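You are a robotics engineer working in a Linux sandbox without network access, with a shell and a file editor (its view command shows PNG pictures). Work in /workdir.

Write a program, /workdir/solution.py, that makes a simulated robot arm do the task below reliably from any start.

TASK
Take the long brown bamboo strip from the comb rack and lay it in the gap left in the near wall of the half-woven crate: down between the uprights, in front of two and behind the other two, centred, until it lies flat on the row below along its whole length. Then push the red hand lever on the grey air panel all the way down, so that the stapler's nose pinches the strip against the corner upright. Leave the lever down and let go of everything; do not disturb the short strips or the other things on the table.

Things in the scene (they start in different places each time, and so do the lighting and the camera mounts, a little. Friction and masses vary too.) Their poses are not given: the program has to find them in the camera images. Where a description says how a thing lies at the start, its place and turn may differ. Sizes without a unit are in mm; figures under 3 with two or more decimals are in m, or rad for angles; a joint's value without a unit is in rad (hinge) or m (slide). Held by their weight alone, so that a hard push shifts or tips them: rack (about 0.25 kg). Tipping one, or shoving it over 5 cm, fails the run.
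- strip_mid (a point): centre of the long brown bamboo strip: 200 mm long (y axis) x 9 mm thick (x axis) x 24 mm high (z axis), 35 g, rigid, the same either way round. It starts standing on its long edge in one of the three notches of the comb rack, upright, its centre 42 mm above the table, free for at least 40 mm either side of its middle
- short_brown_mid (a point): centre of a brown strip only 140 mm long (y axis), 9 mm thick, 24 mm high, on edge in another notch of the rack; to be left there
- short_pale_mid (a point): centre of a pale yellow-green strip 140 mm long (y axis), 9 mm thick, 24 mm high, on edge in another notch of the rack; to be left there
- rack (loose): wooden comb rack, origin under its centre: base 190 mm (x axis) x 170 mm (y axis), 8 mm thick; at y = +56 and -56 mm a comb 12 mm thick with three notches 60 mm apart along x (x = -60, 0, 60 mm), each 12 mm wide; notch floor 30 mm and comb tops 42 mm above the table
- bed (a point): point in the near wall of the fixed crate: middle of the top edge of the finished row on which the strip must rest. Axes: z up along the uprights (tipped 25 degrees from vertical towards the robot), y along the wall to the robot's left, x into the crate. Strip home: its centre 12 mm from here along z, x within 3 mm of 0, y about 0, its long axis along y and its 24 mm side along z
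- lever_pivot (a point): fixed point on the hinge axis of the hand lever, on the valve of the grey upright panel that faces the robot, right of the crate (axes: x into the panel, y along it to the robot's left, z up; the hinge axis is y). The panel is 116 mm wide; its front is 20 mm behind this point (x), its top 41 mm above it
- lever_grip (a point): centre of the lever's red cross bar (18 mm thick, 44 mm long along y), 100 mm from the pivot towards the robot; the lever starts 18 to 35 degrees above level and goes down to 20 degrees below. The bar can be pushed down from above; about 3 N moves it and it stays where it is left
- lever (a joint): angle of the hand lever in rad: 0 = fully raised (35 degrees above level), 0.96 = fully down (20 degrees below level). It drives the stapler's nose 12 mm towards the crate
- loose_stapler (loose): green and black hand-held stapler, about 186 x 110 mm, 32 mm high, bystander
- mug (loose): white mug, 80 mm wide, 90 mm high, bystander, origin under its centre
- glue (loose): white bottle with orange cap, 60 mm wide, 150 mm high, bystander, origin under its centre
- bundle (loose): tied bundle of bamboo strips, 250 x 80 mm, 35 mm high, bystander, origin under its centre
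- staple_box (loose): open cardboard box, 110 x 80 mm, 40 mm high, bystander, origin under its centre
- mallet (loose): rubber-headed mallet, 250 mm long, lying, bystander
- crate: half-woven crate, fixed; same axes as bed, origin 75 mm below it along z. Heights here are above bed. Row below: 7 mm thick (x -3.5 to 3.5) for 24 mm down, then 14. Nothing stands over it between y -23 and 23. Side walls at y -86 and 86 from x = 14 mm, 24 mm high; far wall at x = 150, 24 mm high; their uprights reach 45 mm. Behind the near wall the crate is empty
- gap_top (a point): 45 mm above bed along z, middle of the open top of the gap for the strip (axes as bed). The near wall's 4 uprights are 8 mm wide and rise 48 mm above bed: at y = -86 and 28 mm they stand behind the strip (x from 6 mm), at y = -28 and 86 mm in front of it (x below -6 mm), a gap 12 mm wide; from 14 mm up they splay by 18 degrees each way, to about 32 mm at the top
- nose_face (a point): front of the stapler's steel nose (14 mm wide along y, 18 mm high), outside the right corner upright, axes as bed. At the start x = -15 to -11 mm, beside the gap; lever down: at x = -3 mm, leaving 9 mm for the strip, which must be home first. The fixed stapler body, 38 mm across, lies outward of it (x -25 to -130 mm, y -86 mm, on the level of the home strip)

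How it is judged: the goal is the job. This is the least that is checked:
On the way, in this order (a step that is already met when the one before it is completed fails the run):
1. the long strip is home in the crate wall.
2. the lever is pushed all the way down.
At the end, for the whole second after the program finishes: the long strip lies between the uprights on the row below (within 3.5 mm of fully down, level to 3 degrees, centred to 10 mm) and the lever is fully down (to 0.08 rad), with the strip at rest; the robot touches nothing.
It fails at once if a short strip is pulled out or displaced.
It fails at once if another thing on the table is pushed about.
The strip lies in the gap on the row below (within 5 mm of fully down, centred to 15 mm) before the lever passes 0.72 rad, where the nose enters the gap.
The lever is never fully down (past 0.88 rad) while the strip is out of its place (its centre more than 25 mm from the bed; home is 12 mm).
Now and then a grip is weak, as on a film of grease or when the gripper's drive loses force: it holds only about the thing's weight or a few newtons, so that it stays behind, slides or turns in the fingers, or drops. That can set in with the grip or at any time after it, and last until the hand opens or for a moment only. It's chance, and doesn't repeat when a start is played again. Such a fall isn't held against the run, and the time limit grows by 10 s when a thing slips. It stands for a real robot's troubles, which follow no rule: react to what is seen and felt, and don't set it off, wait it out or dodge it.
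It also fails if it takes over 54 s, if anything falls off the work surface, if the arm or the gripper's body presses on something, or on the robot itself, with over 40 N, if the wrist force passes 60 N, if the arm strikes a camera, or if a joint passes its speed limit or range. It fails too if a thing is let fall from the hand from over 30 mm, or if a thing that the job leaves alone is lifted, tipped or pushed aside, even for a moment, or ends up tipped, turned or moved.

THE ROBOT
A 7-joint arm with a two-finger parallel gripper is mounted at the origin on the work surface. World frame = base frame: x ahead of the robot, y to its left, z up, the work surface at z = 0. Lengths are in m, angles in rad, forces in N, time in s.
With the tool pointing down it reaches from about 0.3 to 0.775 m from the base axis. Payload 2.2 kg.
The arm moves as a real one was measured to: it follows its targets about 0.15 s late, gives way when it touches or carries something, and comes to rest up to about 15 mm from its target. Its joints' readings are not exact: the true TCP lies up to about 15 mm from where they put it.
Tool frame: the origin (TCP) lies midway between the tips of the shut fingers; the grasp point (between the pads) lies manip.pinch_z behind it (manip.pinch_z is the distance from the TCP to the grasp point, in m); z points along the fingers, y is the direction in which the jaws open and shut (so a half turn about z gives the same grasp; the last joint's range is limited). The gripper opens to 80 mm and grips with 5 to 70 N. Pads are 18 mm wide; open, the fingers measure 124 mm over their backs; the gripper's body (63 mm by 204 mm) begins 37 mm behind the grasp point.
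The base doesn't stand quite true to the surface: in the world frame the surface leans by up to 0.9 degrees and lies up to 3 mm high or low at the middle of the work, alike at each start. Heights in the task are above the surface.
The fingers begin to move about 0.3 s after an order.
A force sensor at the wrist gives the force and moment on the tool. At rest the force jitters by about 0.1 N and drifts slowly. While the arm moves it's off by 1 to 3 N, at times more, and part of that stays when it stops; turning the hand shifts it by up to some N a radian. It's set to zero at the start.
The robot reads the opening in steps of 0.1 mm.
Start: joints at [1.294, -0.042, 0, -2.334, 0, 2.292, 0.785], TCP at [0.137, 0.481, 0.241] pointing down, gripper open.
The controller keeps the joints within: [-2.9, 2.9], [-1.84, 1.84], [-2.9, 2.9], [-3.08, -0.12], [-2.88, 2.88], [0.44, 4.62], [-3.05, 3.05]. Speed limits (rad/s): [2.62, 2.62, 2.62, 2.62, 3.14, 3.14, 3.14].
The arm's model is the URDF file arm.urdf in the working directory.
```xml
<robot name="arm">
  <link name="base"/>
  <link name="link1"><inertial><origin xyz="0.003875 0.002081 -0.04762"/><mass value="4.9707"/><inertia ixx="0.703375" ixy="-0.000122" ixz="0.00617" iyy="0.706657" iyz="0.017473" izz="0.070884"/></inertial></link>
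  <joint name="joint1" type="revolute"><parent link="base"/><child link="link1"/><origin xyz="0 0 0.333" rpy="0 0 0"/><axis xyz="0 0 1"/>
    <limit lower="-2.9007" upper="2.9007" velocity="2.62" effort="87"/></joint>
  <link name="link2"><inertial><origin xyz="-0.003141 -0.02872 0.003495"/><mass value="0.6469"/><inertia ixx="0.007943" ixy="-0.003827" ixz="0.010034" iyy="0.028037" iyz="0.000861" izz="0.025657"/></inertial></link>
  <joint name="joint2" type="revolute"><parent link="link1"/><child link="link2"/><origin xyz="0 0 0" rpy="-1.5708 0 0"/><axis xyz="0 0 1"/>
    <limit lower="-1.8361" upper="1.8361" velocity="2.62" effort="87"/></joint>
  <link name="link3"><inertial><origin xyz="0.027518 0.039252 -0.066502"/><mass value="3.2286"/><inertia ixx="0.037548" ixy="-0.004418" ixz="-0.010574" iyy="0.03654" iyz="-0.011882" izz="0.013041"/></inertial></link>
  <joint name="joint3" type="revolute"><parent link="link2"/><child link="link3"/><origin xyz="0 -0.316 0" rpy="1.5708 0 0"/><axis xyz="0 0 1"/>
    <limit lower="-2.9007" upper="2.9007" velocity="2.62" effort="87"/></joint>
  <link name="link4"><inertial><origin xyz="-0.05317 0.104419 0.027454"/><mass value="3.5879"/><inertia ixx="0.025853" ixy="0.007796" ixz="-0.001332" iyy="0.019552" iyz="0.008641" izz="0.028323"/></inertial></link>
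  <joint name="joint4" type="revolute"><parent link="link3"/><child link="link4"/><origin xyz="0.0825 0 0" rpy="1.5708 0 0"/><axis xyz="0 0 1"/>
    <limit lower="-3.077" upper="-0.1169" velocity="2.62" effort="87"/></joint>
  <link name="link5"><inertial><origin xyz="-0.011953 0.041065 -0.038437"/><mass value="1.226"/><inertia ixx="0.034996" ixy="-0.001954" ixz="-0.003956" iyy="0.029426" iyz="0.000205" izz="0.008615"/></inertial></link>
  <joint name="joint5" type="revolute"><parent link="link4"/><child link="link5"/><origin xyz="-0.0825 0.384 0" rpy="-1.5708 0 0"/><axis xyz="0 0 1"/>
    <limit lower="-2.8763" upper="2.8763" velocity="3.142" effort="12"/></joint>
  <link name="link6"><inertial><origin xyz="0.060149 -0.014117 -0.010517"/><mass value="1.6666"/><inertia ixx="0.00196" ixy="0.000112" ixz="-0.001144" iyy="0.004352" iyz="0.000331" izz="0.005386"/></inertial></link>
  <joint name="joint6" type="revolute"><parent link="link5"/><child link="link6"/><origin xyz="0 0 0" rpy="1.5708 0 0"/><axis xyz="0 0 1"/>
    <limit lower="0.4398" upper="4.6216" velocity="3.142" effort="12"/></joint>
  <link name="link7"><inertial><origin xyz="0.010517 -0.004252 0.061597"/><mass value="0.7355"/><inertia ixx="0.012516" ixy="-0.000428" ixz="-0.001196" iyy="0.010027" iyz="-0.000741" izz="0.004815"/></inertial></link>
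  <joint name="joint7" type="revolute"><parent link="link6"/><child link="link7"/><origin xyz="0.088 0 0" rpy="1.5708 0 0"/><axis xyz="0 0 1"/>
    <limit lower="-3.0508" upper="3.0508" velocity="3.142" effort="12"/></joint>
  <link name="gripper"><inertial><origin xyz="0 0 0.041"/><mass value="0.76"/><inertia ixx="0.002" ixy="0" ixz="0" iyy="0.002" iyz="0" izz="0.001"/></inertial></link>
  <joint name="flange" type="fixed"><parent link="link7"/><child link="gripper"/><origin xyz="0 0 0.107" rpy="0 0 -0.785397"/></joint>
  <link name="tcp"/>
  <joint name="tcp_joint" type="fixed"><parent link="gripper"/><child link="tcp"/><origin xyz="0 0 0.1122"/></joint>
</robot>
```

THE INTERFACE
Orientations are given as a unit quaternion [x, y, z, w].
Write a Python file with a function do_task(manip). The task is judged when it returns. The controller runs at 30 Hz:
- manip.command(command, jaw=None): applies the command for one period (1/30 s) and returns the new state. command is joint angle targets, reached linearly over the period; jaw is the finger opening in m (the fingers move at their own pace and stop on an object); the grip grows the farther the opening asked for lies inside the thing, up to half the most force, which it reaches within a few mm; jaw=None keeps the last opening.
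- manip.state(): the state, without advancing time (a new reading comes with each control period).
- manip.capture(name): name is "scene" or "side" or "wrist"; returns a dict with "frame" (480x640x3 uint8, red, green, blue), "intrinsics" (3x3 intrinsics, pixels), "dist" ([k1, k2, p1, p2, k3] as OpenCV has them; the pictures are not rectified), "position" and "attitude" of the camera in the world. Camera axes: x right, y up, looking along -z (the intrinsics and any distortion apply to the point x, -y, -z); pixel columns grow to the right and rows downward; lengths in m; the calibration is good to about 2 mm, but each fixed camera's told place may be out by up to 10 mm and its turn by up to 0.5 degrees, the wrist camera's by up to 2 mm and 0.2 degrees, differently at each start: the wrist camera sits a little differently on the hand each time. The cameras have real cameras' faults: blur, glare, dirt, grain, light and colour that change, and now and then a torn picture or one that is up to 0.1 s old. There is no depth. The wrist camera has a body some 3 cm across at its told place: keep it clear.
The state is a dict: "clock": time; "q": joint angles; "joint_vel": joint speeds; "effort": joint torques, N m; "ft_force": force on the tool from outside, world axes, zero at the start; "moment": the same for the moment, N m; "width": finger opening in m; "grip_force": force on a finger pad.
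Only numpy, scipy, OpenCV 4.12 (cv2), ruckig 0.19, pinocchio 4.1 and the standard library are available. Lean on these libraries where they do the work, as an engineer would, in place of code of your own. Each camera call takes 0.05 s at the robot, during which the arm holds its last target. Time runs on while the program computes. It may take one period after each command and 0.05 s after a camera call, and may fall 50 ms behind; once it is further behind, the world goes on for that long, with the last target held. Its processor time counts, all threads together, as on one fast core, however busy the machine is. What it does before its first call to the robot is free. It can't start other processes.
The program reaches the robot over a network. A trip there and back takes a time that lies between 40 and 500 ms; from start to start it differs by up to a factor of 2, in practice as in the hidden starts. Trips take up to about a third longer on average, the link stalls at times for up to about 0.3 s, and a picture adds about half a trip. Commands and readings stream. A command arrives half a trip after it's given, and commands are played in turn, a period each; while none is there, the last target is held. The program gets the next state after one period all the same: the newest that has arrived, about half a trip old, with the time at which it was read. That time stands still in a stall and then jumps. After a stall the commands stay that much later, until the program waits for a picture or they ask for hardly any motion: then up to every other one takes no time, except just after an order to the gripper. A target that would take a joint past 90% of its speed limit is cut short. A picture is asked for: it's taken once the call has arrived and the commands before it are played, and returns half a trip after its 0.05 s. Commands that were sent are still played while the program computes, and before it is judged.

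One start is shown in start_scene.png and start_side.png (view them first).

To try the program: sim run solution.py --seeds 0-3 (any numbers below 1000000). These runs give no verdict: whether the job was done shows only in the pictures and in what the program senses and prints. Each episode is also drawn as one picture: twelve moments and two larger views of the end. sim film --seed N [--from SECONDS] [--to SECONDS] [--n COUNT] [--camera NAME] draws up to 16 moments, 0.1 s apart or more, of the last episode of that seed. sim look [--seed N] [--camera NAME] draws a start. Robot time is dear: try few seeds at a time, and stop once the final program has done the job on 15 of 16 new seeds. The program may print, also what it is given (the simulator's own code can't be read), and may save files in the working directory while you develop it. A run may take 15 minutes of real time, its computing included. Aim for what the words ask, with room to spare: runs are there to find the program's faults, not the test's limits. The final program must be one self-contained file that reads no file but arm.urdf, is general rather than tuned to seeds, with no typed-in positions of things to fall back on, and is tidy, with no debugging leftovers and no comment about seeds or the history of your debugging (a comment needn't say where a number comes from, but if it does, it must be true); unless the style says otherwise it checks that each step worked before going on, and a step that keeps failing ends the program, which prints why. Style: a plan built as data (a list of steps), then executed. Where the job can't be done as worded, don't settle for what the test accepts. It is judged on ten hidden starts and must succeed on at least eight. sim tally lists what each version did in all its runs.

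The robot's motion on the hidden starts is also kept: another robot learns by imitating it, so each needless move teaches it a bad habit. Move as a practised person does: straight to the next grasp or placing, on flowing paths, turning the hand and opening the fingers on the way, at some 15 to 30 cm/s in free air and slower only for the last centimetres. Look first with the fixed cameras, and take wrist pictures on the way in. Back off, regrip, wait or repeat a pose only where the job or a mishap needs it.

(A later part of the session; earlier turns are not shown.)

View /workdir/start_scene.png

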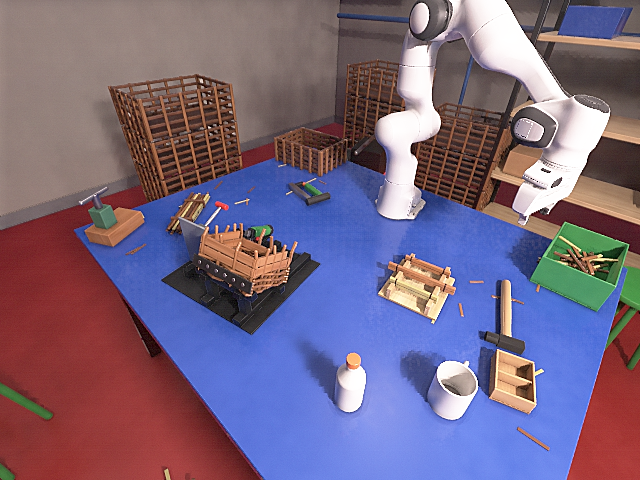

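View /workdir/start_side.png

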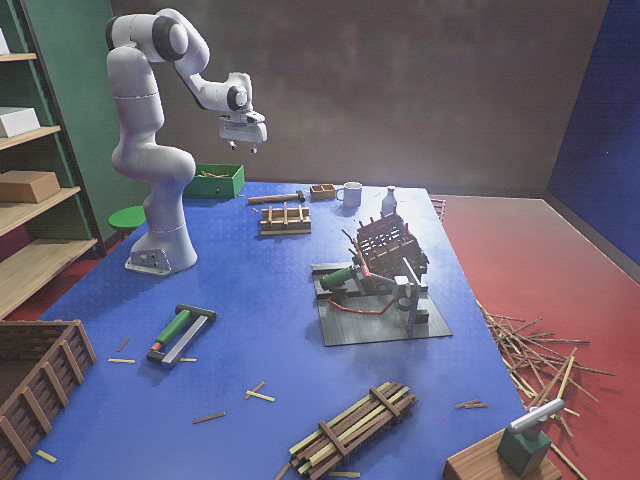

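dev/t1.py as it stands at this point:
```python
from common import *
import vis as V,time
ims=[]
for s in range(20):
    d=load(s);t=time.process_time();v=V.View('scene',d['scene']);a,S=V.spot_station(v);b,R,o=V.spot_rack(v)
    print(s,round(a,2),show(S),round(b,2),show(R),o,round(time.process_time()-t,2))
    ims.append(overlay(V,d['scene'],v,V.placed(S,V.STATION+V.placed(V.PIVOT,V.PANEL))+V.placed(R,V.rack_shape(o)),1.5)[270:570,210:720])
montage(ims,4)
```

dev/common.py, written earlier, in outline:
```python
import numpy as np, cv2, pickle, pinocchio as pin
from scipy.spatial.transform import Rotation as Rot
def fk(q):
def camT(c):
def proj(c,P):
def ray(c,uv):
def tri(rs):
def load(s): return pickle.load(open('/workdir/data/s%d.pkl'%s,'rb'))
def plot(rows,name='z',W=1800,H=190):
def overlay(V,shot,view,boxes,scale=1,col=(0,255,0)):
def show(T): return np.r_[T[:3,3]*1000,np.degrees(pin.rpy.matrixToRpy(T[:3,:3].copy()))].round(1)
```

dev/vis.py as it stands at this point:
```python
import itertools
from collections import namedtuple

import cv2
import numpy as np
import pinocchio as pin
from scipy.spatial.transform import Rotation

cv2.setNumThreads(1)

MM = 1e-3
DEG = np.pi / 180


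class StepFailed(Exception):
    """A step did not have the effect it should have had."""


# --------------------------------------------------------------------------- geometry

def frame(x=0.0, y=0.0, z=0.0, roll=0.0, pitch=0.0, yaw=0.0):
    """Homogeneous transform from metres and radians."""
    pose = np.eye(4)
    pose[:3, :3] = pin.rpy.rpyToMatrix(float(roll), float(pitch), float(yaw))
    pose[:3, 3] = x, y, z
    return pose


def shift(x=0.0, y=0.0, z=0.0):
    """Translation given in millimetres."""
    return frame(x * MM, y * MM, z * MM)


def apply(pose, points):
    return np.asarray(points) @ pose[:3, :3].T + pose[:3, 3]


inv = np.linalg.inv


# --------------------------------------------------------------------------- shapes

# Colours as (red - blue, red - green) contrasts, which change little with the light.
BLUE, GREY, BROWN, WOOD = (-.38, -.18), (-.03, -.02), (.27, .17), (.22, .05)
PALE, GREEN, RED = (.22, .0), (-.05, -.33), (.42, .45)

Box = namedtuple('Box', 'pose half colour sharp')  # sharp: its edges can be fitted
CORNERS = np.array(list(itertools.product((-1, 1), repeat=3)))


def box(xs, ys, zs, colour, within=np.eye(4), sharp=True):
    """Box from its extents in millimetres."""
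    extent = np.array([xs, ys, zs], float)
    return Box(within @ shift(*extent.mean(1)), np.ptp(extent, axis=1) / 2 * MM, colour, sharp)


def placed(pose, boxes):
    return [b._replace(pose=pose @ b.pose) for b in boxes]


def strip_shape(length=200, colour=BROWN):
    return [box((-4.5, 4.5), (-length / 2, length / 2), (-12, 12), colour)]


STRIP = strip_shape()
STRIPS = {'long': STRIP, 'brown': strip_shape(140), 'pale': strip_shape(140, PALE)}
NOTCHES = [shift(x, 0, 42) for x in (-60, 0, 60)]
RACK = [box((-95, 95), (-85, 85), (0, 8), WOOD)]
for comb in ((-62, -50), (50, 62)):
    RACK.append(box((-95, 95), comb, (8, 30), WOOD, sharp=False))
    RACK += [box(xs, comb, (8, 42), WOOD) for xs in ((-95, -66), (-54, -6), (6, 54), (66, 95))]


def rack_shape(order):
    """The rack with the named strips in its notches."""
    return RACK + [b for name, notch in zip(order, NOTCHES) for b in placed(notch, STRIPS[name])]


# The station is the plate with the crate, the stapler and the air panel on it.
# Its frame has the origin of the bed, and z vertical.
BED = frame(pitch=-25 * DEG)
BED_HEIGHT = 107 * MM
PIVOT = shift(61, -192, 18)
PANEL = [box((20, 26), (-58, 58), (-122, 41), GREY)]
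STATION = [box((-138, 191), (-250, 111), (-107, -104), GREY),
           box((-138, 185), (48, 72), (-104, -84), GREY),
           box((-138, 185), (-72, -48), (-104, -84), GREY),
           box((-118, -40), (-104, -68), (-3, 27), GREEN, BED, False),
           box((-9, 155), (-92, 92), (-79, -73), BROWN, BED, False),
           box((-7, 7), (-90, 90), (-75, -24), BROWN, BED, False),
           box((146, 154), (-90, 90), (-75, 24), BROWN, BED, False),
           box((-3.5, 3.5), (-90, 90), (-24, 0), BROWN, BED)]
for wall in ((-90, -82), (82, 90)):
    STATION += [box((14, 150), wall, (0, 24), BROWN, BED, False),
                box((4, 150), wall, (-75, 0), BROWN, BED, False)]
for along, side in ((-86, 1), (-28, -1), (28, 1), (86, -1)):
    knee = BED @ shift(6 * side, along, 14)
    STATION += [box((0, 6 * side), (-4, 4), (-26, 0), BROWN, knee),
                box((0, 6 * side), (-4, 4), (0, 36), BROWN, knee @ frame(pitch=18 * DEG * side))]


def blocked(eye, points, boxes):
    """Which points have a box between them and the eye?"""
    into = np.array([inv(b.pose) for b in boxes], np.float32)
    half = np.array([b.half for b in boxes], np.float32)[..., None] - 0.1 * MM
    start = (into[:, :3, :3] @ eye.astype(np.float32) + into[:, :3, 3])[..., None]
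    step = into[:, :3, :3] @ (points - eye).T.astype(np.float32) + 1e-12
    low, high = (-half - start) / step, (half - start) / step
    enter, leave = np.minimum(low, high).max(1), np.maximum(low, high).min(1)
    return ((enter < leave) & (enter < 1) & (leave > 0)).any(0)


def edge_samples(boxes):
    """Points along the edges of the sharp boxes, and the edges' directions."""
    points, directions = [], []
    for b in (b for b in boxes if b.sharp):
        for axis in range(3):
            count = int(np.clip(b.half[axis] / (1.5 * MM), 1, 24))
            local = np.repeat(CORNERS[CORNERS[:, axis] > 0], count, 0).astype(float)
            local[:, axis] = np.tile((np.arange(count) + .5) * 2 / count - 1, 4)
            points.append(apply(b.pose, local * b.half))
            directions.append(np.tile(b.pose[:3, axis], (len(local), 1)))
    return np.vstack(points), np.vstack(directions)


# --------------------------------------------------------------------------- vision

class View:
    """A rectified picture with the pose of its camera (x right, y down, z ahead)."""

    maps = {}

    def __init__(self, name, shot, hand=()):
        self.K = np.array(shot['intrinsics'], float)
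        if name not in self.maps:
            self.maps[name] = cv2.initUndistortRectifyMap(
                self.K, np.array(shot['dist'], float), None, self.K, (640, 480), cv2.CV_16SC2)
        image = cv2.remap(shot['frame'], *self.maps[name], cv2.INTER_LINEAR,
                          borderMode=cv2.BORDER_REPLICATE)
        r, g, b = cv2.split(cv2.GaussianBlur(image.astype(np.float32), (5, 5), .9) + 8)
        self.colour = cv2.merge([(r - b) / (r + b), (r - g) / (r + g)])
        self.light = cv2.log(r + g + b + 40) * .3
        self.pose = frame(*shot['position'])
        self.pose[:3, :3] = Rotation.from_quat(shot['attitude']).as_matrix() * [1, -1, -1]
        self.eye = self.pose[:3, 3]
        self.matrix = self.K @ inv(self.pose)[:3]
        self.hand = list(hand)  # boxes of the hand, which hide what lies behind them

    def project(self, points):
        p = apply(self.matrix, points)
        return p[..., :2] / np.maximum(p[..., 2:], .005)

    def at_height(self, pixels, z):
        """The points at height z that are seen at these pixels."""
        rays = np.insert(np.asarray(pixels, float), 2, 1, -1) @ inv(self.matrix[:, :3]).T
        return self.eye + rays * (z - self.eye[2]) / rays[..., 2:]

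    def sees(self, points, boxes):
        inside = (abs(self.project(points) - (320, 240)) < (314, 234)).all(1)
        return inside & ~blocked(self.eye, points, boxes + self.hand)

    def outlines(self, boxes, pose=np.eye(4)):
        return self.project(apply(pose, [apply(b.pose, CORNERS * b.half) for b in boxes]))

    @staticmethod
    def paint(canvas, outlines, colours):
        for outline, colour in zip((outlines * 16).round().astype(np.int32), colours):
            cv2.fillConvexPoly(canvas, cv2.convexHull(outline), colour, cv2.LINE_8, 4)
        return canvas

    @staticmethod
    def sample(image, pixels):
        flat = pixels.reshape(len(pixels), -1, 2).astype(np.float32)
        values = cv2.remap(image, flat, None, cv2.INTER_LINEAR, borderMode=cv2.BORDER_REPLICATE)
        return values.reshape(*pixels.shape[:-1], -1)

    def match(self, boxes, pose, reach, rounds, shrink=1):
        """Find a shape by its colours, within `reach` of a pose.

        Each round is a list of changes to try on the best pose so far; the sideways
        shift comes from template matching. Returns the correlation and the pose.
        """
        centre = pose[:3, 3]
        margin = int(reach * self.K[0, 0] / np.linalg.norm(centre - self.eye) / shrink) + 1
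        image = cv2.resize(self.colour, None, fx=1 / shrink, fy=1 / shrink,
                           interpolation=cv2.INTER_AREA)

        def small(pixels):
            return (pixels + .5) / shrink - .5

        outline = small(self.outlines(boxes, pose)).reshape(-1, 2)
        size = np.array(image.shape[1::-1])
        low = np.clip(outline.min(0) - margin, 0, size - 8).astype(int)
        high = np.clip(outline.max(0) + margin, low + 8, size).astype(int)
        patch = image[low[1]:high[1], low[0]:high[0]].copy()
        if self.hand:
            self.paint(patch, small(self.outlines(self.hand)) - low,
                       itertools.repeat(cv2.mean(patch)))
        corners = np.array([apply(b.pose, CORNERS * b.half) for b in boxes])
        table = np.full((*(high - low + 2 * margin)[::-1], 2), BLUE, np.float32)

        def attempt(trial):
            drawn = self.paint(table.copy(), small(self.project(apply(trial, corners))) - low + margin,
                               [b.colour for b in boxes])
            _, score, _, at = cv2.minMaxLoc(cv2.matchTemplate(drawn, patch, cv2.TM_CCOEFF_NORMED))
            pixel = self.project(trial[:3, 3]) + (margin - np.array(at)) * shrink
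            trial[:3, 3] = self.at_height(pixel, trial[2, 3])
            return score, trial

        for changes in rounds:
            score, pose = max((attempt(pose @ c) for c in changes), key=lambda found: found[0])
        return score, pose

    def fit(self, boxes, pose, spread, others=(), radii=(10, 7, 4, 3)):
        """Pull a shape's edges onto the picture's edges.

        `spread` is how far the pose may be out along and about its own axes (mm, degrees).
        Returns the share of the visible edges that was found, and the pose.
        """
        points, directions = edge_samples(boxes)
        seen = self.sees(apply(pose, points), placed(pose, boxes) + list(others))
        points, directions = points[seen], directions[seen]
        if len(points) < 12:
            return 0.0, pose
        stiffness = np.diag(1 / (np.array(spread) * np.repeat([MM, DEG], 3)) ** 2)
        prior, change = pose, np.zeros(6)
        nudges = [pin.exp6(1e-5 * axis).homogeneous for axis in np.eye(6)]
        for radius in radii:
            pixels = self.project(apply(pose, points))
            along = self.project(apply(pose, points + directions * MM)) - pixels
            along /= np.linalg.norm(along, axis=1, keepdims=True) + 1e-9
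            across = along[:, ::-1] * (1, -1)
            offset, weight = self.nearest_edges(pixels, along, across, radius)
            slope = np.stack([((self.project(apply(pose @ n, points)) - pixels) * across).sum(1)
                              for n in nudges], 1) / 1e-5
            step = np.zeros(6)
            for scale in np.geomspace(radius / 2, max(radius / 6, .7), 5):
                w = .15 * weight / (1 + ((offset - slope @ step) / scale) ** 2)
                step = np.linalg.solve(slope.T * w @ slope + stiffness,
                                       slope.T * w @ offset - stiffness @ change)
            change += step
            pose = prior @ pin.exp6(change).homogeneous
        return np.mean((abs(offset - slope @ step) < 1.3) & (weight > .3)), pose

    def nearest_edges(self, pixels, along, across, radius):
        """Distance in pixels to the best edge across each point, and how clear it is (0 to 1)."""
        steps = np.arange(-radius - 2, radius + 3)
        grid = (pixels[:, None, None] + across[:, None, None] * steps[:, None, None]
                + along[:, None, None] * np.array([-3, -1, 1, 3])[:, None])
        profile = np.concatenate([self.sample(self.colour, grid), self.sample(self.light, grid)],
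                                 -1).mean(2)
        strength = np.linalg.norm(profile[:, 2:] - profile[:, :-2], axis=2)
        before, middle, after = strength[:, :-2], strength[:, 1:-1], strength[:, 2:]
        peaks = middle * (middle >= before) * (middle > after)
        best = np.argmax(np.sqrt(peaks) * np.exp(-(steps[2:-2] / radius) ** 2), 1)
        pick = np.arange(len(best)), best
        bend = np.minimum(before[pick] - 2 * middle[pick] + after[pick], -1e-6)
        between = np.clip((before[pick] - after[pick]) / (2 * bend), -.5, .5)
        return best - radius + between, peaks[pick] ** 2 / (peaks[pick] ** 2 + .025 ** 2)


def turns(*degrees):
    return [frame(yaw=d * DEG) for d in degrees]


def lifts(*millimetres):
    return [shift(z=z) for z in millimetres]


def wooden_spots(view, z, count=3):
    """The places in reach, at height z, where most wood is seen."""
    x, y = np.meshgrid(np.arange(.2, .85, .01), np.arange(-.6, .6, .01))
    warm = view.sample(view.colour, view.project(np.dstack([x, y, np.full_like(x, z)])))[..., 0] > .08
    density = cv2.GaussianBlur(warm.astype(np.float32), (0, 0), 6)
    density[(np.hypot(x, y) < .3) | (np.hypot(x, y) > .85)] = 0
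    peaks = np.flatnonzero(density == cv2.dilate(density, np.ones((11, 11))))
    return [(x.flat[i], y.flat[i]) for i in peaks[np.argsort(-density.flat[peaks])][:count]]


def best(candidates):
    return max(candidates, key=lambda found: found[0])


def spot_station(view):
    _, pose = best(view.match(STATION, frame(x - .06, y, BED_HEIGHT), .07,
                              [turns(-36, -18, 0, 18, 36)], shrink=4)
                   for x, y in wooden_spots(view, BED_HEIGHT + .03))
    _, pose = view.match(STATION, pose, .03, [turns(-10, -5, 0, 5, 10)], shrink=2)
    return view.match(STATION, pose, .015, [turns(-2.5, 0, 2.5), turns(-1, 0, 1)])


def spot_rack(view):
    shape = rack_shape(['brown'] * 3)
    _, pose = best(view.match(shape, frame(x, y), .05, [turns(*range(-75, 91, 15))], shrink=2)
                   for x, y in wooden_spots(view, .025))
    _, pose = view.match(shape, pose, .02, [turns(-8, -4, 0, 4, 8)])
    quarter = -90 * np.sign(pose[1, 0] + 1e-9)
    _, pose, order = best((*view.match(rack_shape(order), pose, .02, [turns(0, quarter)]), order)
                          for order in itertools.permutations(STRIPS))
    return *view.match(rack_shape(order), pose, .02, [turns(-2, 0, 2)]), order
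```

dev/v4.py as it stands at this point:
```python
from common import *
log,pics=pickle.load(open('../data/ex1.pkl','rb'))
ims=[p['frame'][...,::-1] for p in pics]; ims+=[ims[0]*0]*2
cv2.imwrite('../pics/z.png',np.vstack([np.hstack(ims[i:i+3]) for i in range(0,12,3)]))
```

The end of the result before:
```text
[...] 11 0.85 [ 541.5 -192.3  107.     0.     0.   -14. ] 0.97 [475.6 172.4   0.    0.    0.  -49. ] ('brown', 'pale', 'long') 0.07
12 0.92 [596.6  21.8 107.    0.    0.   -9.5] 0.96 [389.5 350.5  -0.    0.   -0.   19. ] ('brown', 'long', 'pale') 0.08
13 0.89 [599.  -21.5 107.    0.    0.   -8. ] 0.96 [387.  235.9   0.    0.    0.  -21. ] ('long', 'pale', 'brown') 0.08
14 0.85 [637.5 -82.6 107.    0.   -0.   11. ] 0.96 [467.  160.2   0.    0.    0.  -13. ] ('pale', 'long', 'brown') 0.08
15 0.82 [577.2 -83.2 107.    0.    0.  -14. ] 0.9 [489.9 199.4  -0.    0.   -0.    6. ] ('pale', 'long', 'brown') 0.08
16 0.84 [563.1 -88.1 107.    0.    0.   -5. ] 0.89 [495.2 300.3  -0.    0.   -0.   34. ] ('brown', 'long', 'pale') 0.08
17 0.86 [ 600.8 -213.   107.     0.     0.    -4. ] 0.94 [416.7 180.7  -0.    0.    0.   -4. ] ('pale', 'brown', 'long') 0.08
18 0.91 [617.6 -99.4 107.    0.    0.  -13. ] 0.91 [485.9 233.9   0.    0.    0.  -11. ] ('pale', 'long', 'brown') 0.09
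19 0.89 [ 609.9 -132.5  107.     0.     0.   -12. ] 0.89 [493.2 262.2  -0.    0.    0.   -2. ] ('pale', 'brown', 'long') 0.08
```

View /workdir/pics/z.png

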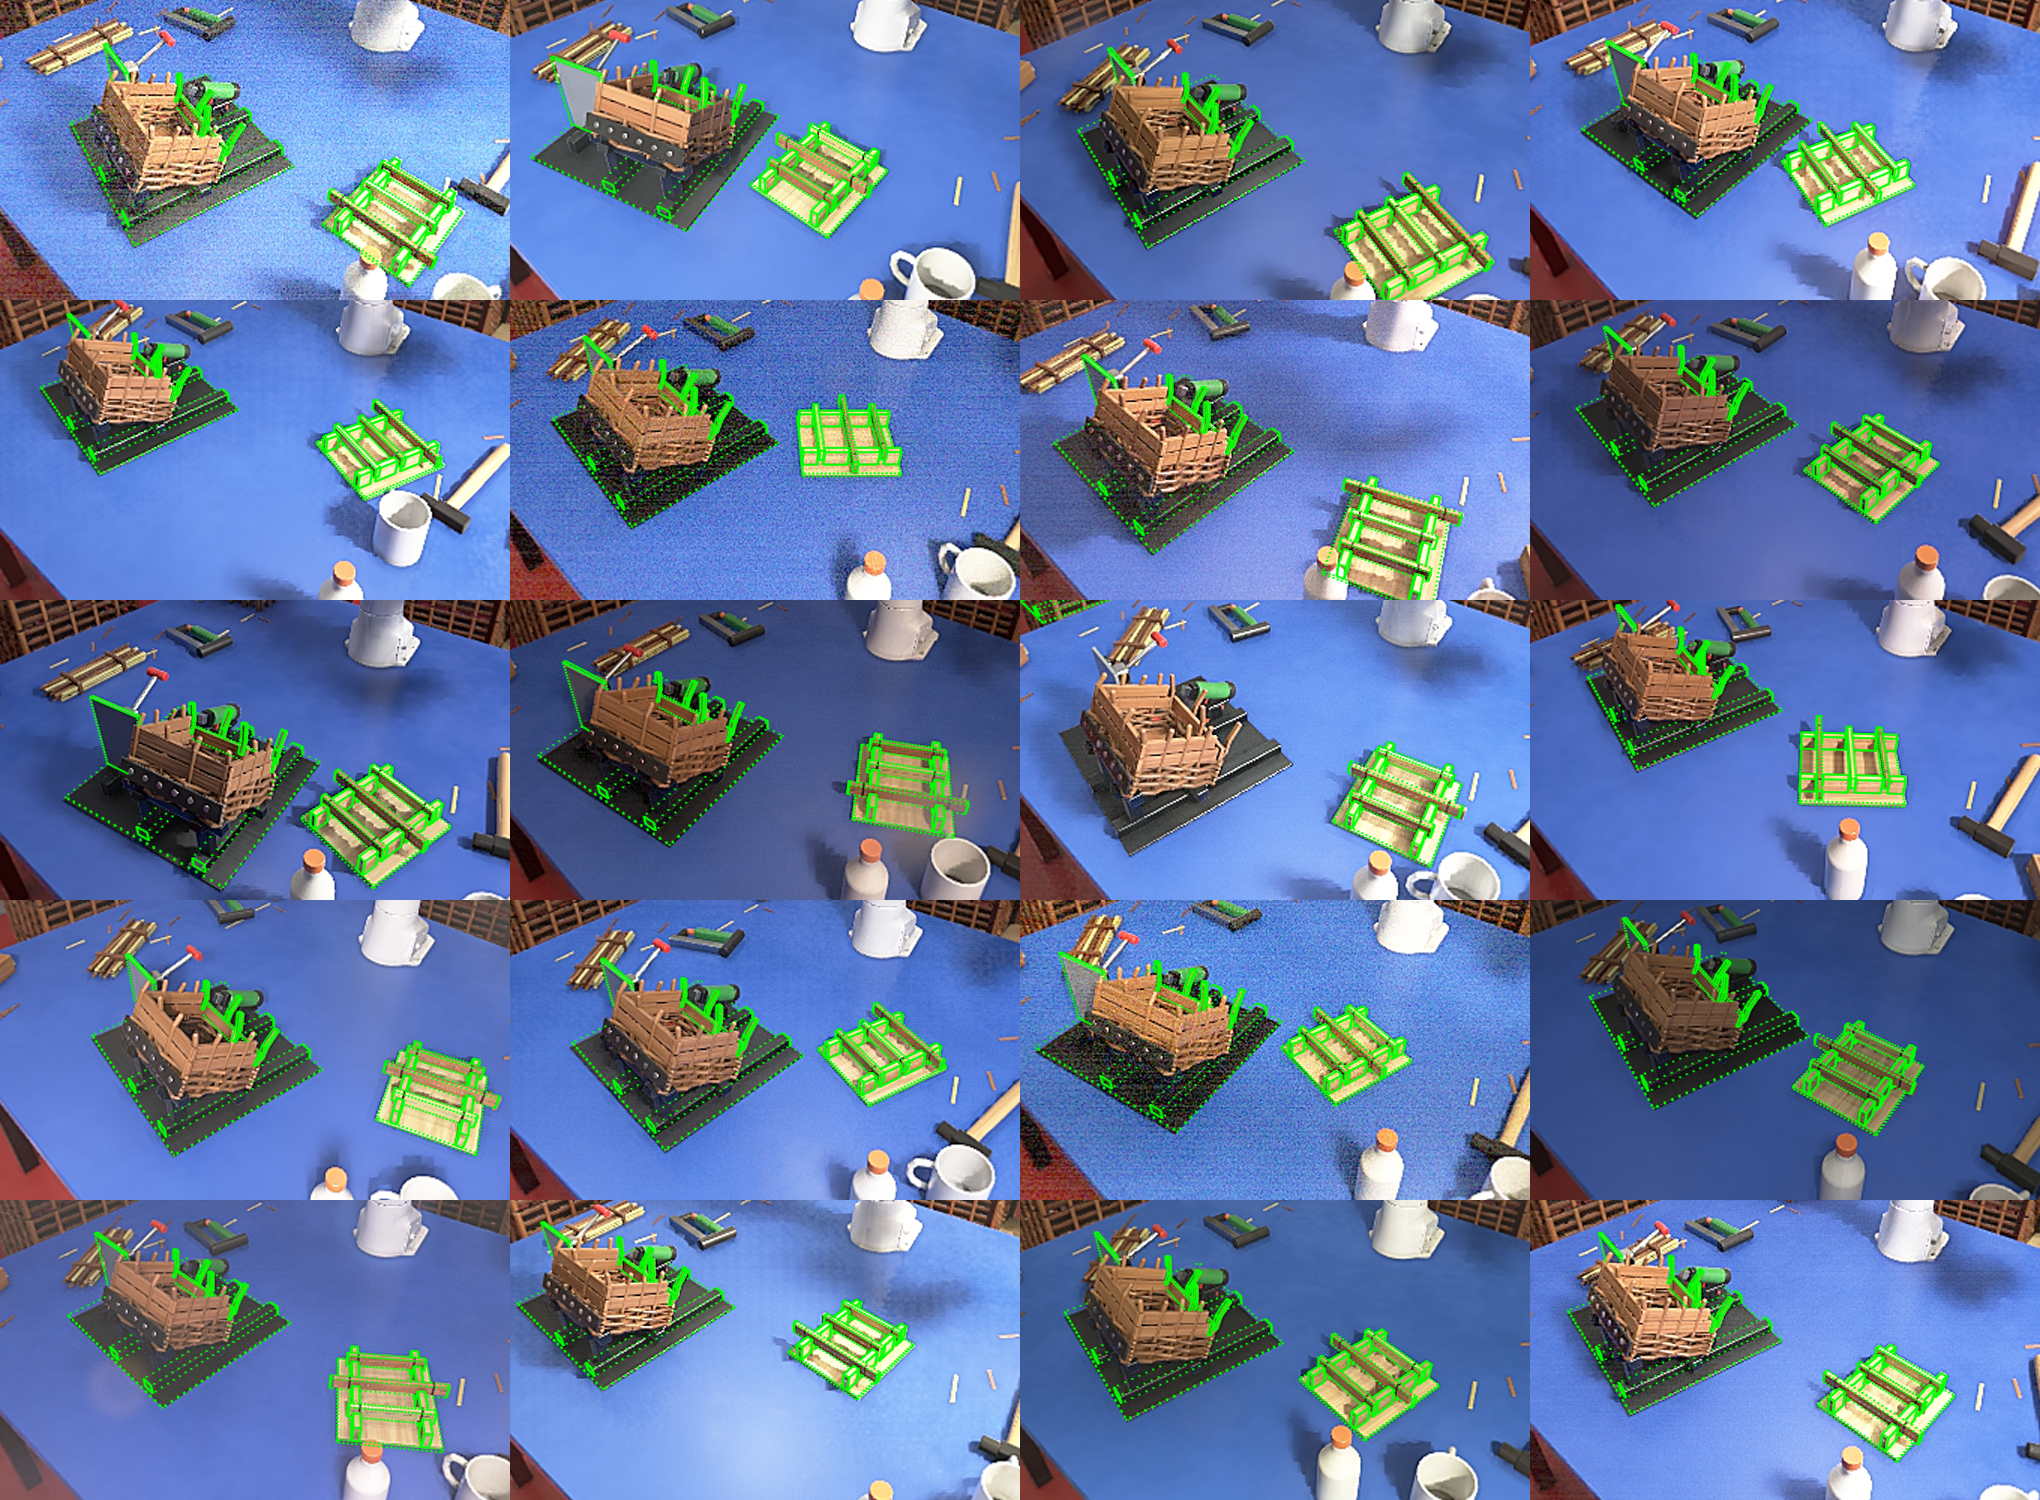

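```bash
cd /workdir/dev; python3 - <<'E'
s=open('vis.py').read()
s=s.replace("count=3):","count=4):").replace("""    density[(np.hypot(x, y) < .3) | (np.hypot(x, y) > .85)] = 0
    peaks = np.flatnonzero(density == cv2.dilate(density, np.ones((11, 11))))
""","""    peaks = np.flatnonzero(density == cv2.dilate(density, np.ones((11, 11))))
""").replace("cv2.GaussianBlur(warm.astype(np.float32), (0, 0), 6)","cv2.GaussianBlur(np.float32(warm & (np.hypot(x, y) < .9)), (0, 0), 6,\n                               borderType=cv2.BORDER_CONSTANT)").replace("np.arange(.2, .85, .01)","np.arange(.15, .9, .01)")
s=s.replace("def blocked(",'''def finger_shape(opening):
    """The fingers in the tool frame, a little too large."""
    gap = opening / 2 / MM
    return [box(xs, side * np.array(ys), zs, GREY, sharp=False) for side in (-1, 1)
            for xs, ys, zs in (((-10, 10), (gap - 1, gap + 17), (-20, 1)),
                               ((-12, 12), (gap - 1, gap + 27), (-50, -16)))]


def blocked(''')
s+='''

def measure(view, shape, pose, reach):
    """Find a shape near a pose in a wrist picture: by colour first, then by its edges."""
    _, pose = view.match(shape, pose, reach, [lifts(-16, -8, 0, 8, 16), turns(-4, 0, 4)], shrink=8)
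    _, pose = view.match(shape, pose, .008, [turns(-2, 0, 2), lifts(-4, 0, 4)], shrink=4)
    return best(view.fit(shape, pose @ change, (10, 10, 10, 1.5, 1.5, 3), radii=(14, 10, 7, 4, 3))
                for change in lifts(-5, 0, 5))
'''
open('vis.py','w').write(s)
E
OMP_NUM_THREADS=1 python3 t1.py | cut -c1-120 | sed -n '9,13p'
cat > t2.py <<'E'
from common import *
import vis as V,time
log,pics=pickle.load(open('../data/ex1.pkl','rb'))
d=load(1);v=V.View('scene',d['scene']);a,S=V.spot_station(v);b,R,o=V.spot_rack(v);ims=[]
for i in (0,1,3,4,5,7):
    p=pics[i];t=time.process_time();v=V.View('wrist',p,V.placed(fk(p['s']['q']),V.finger_shape(p['s']['width'])))
    sh,P=(V.rack_shape(o),R) if i<2 else (V.STATION+V.placed(V.PIVOT,V.PANEL),S)
    sc,P=V.measure(v,sh,P,.04);print(i,round(sc,2),show(P),time.process_time()-t)
    ims.append(overlay(V,p,v,V.placed(P,sh),1.5))
montage(ims,2)
montage([np.hstack([load(s)['wrist']['frame'][350:,130:270,::-1],load(s)['wrist']['frame'][350:,500:,::-1]]) for s in range(20)],5,'y')
E
OMP_NUM_THREADS=1 python3 t2.py
```

View /workdir/pics/z.png

View /workdir/pics/y.png

```text
8 0.82 [612.5  43.4 107.    0.   -0.    8.5] 0.85 [528.1 299.   -0.    0.    0.  -13. ] ('pale', 'long', 'brown') 0.11
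9 0.59 [489.2 429.4 107.    0.    0.  -41. ] 0.88 [425.3 294.4   0.    0.   -0.   30. ] ('brown', 'pale', 'long') 0.09
10 0.92 [677.9 -23.7 107.    0.    0.  -10.5] 0.85 [503.5 312.1  -0.    0.   -0.   13. ] ('pale', 'long', 'brown') 0.11
11 0.85 [ 541.5 -192.3  107.     0.     0.   -14. ] 0.97 [475.6 172.4   0.    0.    0.  -49. ] ('brown', 'pale', 'long')
12 0.92 [596.6  21.8 107.    0.    0.   -9.5] 0.96 [389.5 350.5  -0.    0.   -0.   19. ] ('brown', 'long', 'pale') 0.1
0 0.7 [534.6 176.9  13.8   0.6  -1.8  -0.1] 0.08669974999999996
1 0.68 [532.  177.6  12.3   0.7  -2.1   0.1] 0.07061181999999999
3 0.32 [ 613.6 -110.9  119.4    0.     1.3   12.6] 0.06751065
4 0.42 [602.4 -91.2 107.7   0.5  -0.1  12.7] 0.06975829
5 0.46 [605.6 -95.5 112.    1.3  -0.8  11.3] 0.07338050900000004
7 0.44 [601.8 -86.  119.1  -0.8   0.5  11.9] 0.06281886999999997
```

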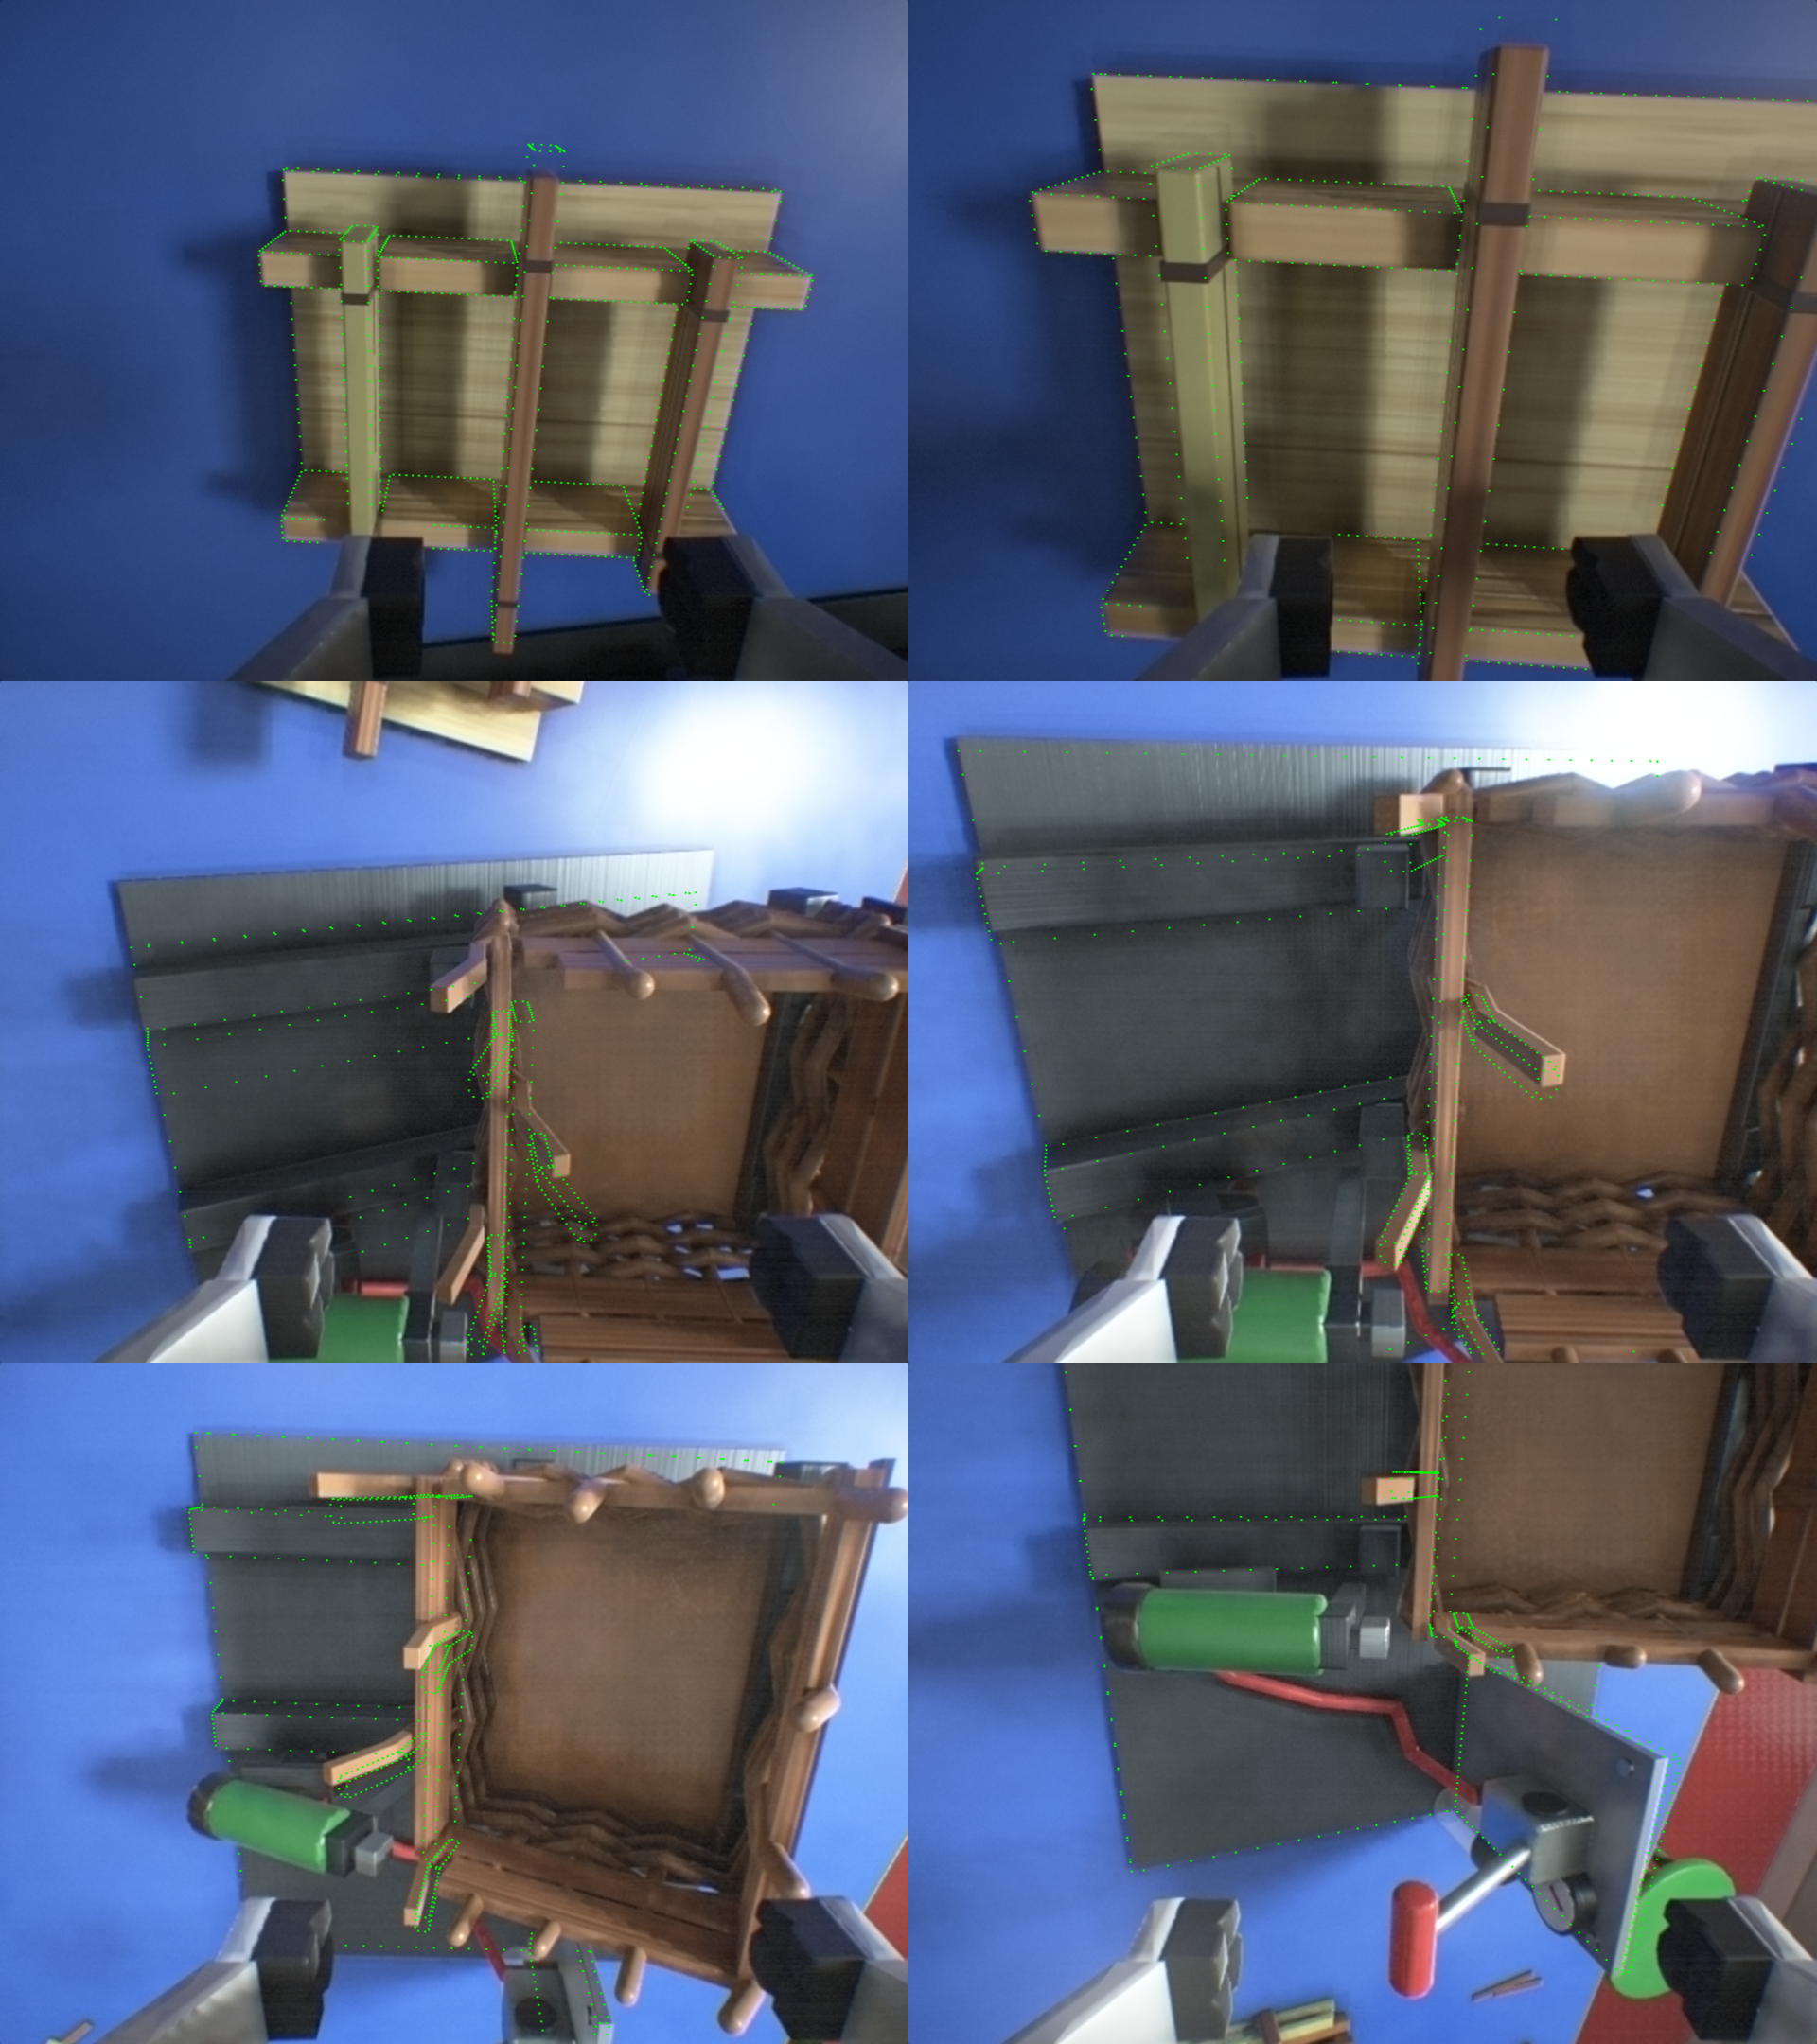

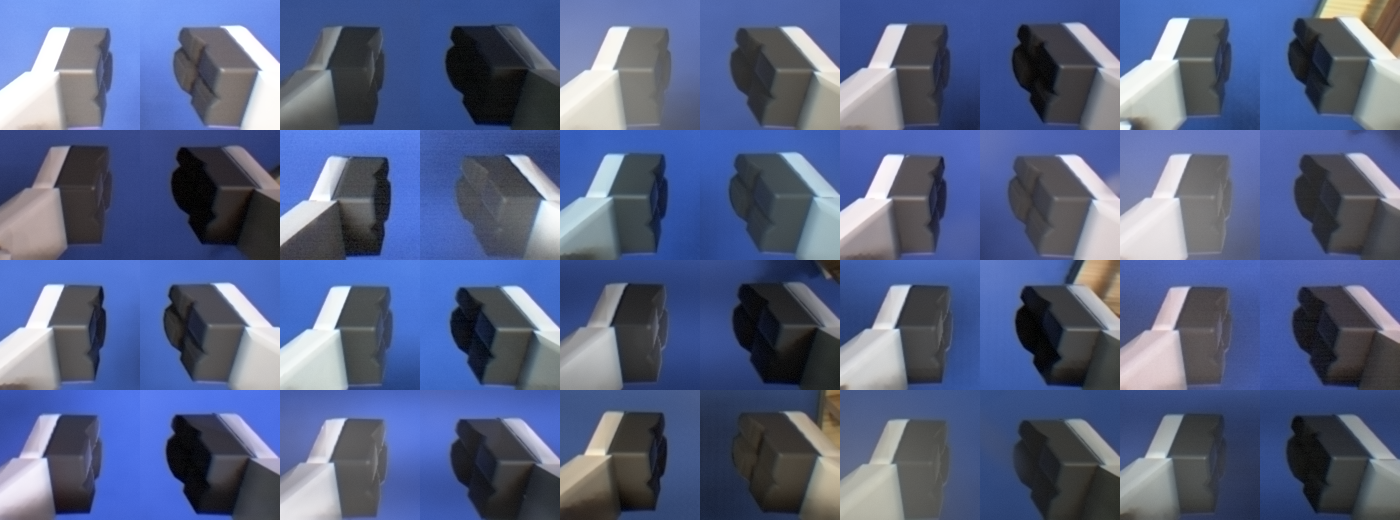

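```bash
cd /workdir/dev; cat > t3.py <<'E'
from common import *
import vis as V,time
log,pics=pickle.load(open('../data/ex1.pkl','rb'));ims=[]
for n,p in (('wrist',pics[0]),('wrist',pics[3]),('scene',load(9)['scene']),('scene',load(0)['scene'])):
    v=V.View(n,p);c=v.colour
    for ch in (c[...,0],c[...,1],c[...,0]-c[...,1]):ims.append(cv2.resize(cv2.applyColorMap(np.clip(ch*255+128,0,255).astype(np.uint8),cv2.COLORMAP_JET),None,fx=.7,fy=.7))
montage(ims,3)
v=V.View('wrist',pics[3])
for n,(x,y) in dict(table=(40,100),table2=(300,90),plate=(200,300),plate2=(200,170),floor=(450,300),row=(352,250),green=(260,455)).items():print(n,v.colour[y-2:y+3,x-2:x+3].mean((0,1)))
v=V.View('wrist',pics[0])
for n,(x,y) in dict(table=(40,100),base=(300,150),comb=(300,192),pale=(253,260),long=(370,260),short=(490,260)).items():print(n,v.colour[y-2:y+3,x-2:x+3].mean((0,1)))
E
python3 t3.py
```

View /workdir/pics/z.png

```text
table [-0.4195 -0.1772]
table2 [-0.334  -0.1362]
plate [-0.0631 -0.0446]
plate2 [-0.0796 -0.0508]
floor [0.1993 0.1042]
row [0.2146 0.1158]
green [-0.0797 -0.2863]
table [-0.4469 -0.1979]
base [0.1538 0.0262]
comb [0.2055 0.0677]
pale [0.1727 0.0021]
long [0.2404 0.127 ]
short [0.2056 0.1073]
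```

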